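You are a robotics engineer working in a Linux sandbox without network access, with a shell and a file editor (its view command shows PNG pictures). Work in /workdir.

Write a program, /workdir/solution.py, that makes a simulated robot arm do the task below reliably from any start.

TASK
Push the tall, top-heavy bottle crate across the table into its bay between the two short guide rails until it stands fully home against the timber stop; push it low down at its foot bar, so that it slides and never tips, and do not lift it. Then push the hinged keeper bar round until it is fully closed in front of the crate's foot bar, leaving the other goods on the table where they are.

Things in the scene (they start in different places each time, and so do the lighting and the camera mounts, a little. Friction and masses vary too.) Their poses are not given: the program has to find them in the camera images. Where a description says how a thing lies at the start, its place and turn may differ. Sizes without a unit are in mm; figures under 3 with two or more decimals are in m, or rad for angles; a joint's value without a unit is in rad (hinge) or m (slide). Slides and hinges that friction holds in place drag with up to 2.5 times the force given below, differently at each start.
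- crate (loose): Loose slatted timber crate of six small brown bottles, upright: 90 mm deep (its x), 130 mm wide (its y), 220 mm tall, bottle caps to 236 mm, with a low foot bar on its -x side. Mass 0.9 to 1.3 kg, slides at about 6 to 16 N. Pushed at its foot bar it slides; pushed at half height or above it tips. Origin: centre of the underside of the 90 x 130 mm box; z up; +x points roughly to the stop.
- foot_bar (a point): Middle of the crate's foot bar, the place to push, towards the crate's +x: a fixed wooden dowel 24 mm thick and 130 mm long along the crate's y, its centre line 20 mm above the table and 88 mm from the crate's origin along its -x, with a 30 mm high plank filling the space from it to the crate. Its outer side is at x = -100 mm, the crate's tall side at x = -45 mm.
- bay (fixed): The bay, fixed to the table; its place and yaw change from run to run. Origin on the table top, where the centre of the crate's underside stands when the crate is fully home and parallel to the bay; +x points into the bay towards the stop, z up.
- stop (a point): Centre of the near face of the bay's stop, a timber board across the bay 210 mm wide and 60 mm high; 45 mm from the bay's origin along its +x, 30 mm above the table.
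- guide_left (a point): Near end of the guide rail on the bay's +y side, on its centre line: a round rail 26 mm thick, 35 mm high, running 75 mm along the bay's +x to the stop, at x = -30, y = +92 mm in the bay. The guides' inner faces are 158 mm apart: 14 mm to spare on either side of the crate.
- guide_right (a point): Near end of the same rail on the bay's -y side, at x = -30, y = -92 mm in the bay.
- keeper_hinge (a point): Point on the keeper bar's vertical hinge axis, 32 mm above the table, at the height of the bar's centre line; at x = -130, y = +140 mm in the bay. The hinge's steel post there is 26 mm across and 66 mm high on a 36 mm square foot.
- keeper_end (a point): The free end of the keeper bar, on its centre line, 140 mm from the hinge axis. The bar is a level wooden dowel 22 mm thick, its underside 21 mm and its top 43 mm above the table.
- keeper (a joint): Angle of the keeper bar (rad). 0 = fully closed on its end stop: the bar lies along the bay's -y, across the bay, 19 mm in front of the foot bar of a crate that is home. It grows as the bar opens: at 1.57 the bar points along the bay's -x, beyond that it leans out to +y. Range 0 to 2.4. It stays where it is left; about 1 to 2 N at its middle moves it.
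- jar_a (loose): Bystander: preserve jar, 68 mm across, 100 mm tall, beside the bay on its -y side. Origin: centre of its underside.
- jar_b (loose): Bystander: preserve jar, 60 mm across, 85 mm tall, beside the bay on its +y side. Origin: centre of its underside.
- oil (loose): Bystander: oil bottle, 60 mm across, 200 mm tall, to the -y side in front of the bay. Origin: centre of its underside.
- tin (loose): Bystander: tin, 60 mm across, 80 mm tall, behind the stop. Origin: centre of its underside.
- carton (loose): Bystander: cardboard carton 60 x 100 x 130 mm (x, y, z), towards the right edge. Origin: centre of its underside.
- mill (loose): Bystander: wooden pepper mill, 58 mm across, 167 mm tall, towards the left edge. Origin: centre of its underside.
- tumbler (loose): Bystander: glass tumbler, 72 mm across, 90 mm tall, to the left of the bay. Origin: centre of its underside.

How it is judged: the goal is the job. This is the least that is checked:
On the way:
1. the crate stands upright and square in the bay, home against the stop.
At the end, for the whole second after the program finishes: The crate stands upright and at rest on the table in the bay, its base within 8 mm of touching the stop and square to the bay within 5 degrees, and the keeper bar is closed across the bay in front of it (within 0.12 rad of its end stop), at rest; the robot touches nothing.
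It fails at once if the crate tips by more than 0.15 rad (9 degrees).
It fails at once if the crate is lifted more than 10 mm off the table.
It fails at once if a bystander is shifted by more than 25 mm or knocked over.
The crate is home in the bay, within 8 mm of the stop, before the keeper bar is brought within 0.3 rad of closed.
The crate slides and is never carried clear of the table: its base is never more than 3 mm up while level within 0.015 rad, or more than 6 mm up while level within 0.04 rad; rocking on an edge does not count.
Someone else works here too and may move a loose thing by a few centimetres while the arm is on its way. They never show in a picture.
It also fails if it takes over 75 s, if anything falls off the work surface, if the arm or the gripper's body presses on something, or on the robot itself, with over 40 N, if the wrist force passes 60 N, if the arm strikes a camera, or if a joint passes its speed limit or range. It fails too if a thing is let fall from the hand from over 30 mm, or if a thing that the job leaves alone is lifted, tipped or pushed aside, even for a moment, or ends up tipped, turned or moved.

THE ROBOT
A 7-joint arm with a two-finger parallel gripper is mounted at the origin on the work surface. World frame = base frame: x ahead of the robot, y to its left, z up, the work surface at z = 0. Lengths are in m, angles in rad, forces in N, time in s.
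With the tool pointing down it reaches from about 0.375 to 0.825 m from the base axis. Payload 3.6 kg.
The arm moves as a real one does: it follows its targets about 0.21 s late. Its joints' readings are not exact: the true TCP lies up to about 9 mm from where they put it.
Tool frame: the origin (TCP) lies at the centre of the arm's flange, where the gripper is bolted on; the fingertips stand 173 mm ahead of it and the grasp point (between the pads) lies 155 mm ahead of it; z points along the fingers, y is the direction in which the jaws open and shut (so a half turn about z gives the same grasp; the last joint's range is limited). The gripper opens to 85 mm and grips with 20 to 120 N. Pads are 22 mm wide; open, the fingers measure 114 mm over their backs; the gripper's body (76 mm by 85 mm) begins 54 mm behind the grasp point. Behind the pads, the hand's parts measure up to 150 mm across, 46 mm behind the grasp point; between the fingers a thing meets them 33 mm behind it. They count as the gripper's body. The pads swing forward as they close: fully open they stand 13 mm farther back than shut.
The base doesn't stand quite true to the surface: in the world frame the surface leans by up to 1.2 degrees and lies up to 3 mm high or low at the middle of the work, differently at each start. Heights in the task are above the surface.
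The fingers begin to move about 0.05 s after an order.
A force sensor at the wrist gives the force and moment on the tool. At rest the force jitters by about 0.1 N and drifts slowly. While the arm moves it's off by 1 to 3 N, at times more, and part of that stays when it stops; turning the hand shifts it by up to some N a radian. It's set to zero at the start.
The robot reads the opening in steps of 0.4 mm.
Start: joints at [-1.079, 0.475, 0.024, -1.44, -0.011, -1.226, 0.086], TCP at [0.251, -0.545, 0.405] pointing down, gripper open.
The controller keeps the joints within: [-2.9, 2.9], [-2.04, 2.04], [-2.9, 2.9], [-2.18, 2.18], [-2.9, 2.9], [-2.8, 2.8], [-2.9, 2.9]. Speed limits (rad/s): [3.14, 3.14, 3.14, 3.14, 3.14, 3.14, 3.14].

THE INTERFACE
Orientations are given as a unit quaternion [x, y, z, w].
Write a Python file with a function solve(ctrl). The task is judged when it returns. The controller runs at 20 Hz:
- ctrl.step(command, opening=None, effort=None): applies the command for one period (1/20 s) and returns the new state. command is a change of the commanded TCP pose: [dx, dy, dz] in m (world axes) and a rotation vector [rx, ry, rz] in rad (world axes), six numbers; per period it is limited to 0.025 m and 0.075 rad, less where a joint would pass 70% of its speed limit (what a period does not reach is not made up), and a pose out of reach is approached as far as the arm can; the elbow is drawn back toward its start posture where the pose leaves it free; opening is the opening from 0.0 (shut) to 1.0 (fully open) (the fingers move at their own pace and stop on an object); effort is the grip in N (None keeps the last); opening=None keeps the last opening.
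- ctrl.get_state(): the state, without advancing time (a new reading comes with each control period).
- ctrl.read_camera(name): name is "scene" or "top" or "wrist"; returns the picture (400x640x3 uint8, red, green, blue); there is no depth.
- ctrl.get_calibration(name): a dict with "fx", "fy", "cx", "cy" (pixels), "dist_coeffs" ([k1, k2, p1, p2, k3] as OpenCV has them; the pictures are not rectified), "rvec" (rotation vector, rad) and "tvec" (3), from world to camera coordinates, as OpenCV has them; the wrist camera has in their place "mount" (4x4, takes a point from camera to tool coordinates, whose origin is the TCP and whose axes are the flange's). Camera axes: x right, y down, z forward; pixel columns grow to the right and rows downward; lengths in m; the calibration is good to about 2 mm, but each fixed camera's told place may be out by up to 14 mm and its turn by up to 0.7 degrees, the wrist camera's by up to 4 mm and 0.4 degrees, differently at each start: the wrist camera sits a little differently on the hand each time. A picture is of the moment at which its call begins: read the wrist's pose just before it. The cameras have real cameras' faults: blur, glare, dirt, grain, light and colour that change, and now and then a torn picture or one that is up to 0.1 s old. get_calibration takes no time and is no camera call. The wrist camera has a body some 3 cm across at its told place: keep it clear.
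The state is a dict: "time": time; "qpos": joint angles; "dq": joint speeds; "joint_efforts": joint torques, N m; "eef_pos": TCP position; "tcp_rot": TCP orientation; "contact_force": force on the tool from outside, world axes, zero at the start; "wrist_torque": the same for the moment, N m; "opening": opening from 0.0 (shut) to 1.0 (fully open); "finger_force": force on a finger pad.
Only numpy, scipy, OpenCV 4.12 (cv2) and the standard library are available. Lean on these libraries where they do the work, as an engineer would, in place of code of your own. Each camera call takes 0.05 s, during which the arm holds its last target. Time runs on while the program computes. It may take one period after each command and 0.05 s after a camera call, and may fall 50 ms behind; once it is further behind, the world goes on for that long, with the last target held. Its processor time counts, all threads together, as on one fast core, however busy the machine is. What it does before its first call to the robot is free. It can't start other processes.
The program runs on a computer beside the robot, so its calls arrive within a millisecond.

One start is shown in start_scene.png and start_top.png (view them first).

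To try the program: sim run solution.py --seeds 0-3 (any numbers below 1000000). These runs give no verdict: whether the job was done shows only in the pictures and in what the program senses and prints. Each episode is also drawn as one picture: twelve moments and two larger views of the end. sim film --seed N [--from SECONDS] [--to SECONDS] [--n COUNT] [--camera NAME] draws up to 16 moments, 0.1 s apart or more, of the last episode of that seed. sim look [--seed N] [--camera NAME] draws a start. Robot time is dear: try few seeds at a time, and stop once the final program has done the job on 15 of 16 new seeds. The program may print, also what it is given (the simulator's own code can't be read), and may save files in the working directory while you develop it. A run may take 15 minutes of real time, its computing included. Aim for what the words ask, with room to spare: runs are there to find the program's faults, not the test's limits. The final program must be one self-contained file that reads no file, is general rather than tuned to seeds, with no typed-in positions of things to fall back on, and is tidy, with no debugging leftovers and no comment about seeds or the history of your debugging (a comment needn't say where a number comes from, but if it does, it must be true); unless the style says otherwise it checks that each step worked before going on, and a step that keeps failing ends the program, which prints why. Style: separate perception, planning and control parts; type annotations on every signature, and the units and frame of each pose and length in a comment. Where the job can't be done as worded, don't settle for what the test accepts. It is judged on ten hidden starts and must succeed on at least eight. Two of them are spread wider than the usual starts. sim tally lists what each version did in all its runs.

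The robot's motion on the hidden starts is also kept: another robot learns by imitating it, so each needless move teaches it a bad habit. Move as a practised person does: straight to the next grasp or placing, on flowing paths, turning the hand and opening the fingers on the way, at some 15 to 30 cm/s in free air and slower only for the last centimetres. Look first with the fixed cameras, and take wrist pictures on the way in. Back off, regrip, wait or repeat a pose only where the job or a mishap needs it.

```bash
cd /workdir; ls -la; sim --help; nproc; python3 -V
```

View /workdir/start_scene.png

View /workdir/start_top.png

```text
total 660
drwxr-xr-x  3 agent agent   4096 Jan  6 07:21 .
drwxr-xr-x 23 root  root    4096 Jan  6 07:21 ..
drwxr-xr-x  2 agent agent   4096 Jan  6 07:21 pics
-rw-r--r--  1 agent agent 376299 Jan  1  1970 start_scene.png
-rw-r--r--  1 agent agent 284104 Jan  1  1970 start_top.png
usage: sim [-h] {run,look,film,tally} ...

positional arguments:
  {run,look,film,tally}

options:
  -h, --help            show this help message and exit
4
Python 3.13.15
```

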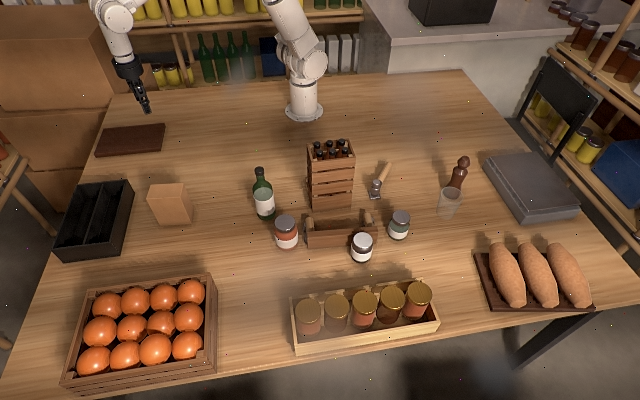

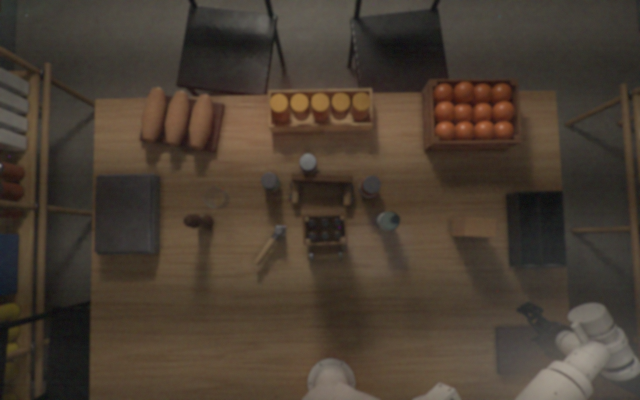

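```bash
cd /workdir; sim run --help; sim look --help; sim film --help; ls pics
cat > probe.py <<'E'
import numpy as np, cv2, pickle
def solve(ctrl):
    np.set_printoptions(precision=4,suppress=True)
    print(ctrl.get_state())
    for n in ("scene","top","wrist"):
        print(n,ctrl.get_calibration(n))
E
sim run probe.py --seeds 0
for s in 1 2 3; do sim look --seed $s; done; python3 -c "import matplotlib, mujoco"; pip list 2>/dev/null
```

```text
usage: sim run [-h] [--seeds SEEDS] [--film] program

positional arguments:
  program

options:
  -h, --help     show this help message and exit
  --seeds SEEDS
  --film
usage: sim look [-h] [--seed SEED] [--camera CAMERA]

options:
  -h, --help       show this help message and exit
  --seed SEED
  --camera CAMERA
usage: sim film [-h] [--seed SEED] [--from START] [--to STOP] [--n N]
                [--camera CAMERA]

options:
  -h, --help       show this help message and exit
  --seed SEED
  --from START
  --to STOP
  --n N
  --camera CAMERA
seed 0: ran (1.3 s)
  peaks (forces smoothed over 0.04 s; joint_speed as a share of its limit): {'wrist_N': 0.14, 'joint_speed': 0.0}
  printed:
    {'time': 0.0, 'qpos': array([-1.0756,  0.4755,  0.0264, -1.4404, -0.0116, -1.2286,  0.0861]), 'dq': array([ 0.0011, -0.001 , -0.0002,  0.0011,  0.0012,  0.0014,  0.    ]), 'joint_efforts': array([ -0.2444, -47.8849,  -2.3815,  19.1292,  -1.6971,   0.2025,
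             0.0149]), 'eef_pos': array([ 0.2536, -0.5435,  0.4045]), 'tcp_rot': array([ 0.8435, -0.5371, -0.001 , -0.0012]), 'contact_force': array([0., 0., 0.]), 'wrist_torque': array([-0.0027, -0.0017, -0.0041]), 'finger_force': 0.0, 'opening': 0.9995316159250586}
    scene {'fx': 360.09444444444443, 'fy': 359.6388888888889, 'cx': 323.3777777777778, 'cy': 199.73888888888888, 'dist_coeffs': array([-0.0562,  0.0644,  0.0006,  0.0008, -0.0208]), 'rvec': array([ 1.9071,  1.5993, -0.602 ]), 'tvec': array([-0.0919, -0.3671,  1.5658])}
    top {'fx': 337.14285714285717, 'fy': 337.14285714285717, 'cx': 324.3571428571429, 'cy': 218.07142857142858, 'dist_coeffs': array([-0.015,  0.   ,  0.   ,  0.   ,  0.   ]), 'rvec': array([ 2.1906, -2.1795,  0.0506]), 'tvec': array([-0.0106,  0.5753,  1.1888])}
    wrist {'fx': 363.6333333333334, 'fy': 363.1333333333333, 'cx': 322.5833333333333, 'cy': 201.20833333333334, 'dist_coeffs': array([-0.0551,  0.0614, -0.0003,  0.0012, -0.0211]), 'mount': array([[-0.0006, -0.9611, -0.2764,  0.0693],
           [ 1.    , -0.0006,  0.    ,  0.0189],
           [-0.0002, -0.2764,  0.9611,  0.0304],
           [ 0.    ,  0.    ,  0.    ,  1.    ]])}
1 run
picture: /workdir/pics/look_1.png
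picture: /workdir/pics/look_2.png
picture: /workdir/pics/look_3.png
Traceback (most recent call last):
  File "<string>", line 1, in <module>
    import matplotlib, mujoco
ModuleNotFoundError: No module named 'matplotlib'
```

View /workdir/pics/look_1.png

View /workdir/pics/look_2.png

```bash
cd /workdir; ls -la pics; sim tally
```

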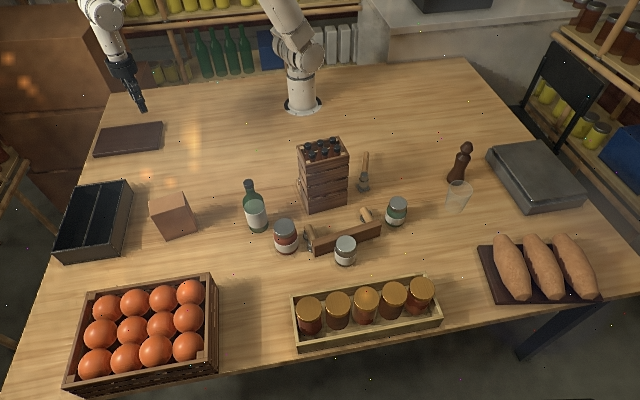

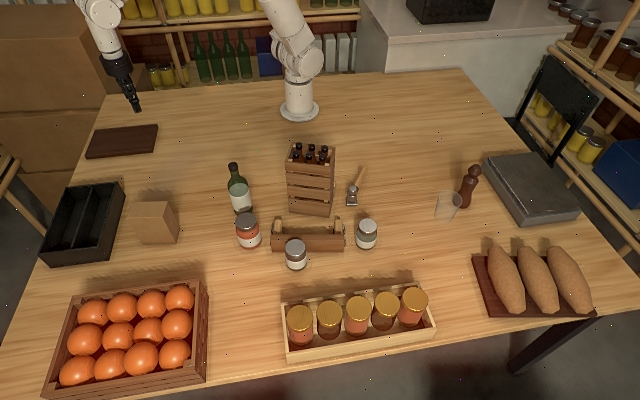

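```text
total 1096
drwxr-xr-x 2 agent agent   4096 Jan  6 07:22 .
drwxr-xr-x 3 agent agent   4096 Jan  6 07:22 ..
-rw-r--r-- 1 agent agent 373572 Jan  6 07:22 look_1.png
-rw-r--r-- 1 agent agent 370987 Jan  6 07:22 look_2.png
-rw-r--r-- 1 agent agent 364291 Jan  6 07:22 look_3.png
version 1, probe.py: 1 runs, on seeds 0; peak wrist force 0 N, highest fall 0 mm, largest shift of a thing to be left alone 0 mm
The program as it stands hasn't run.
```

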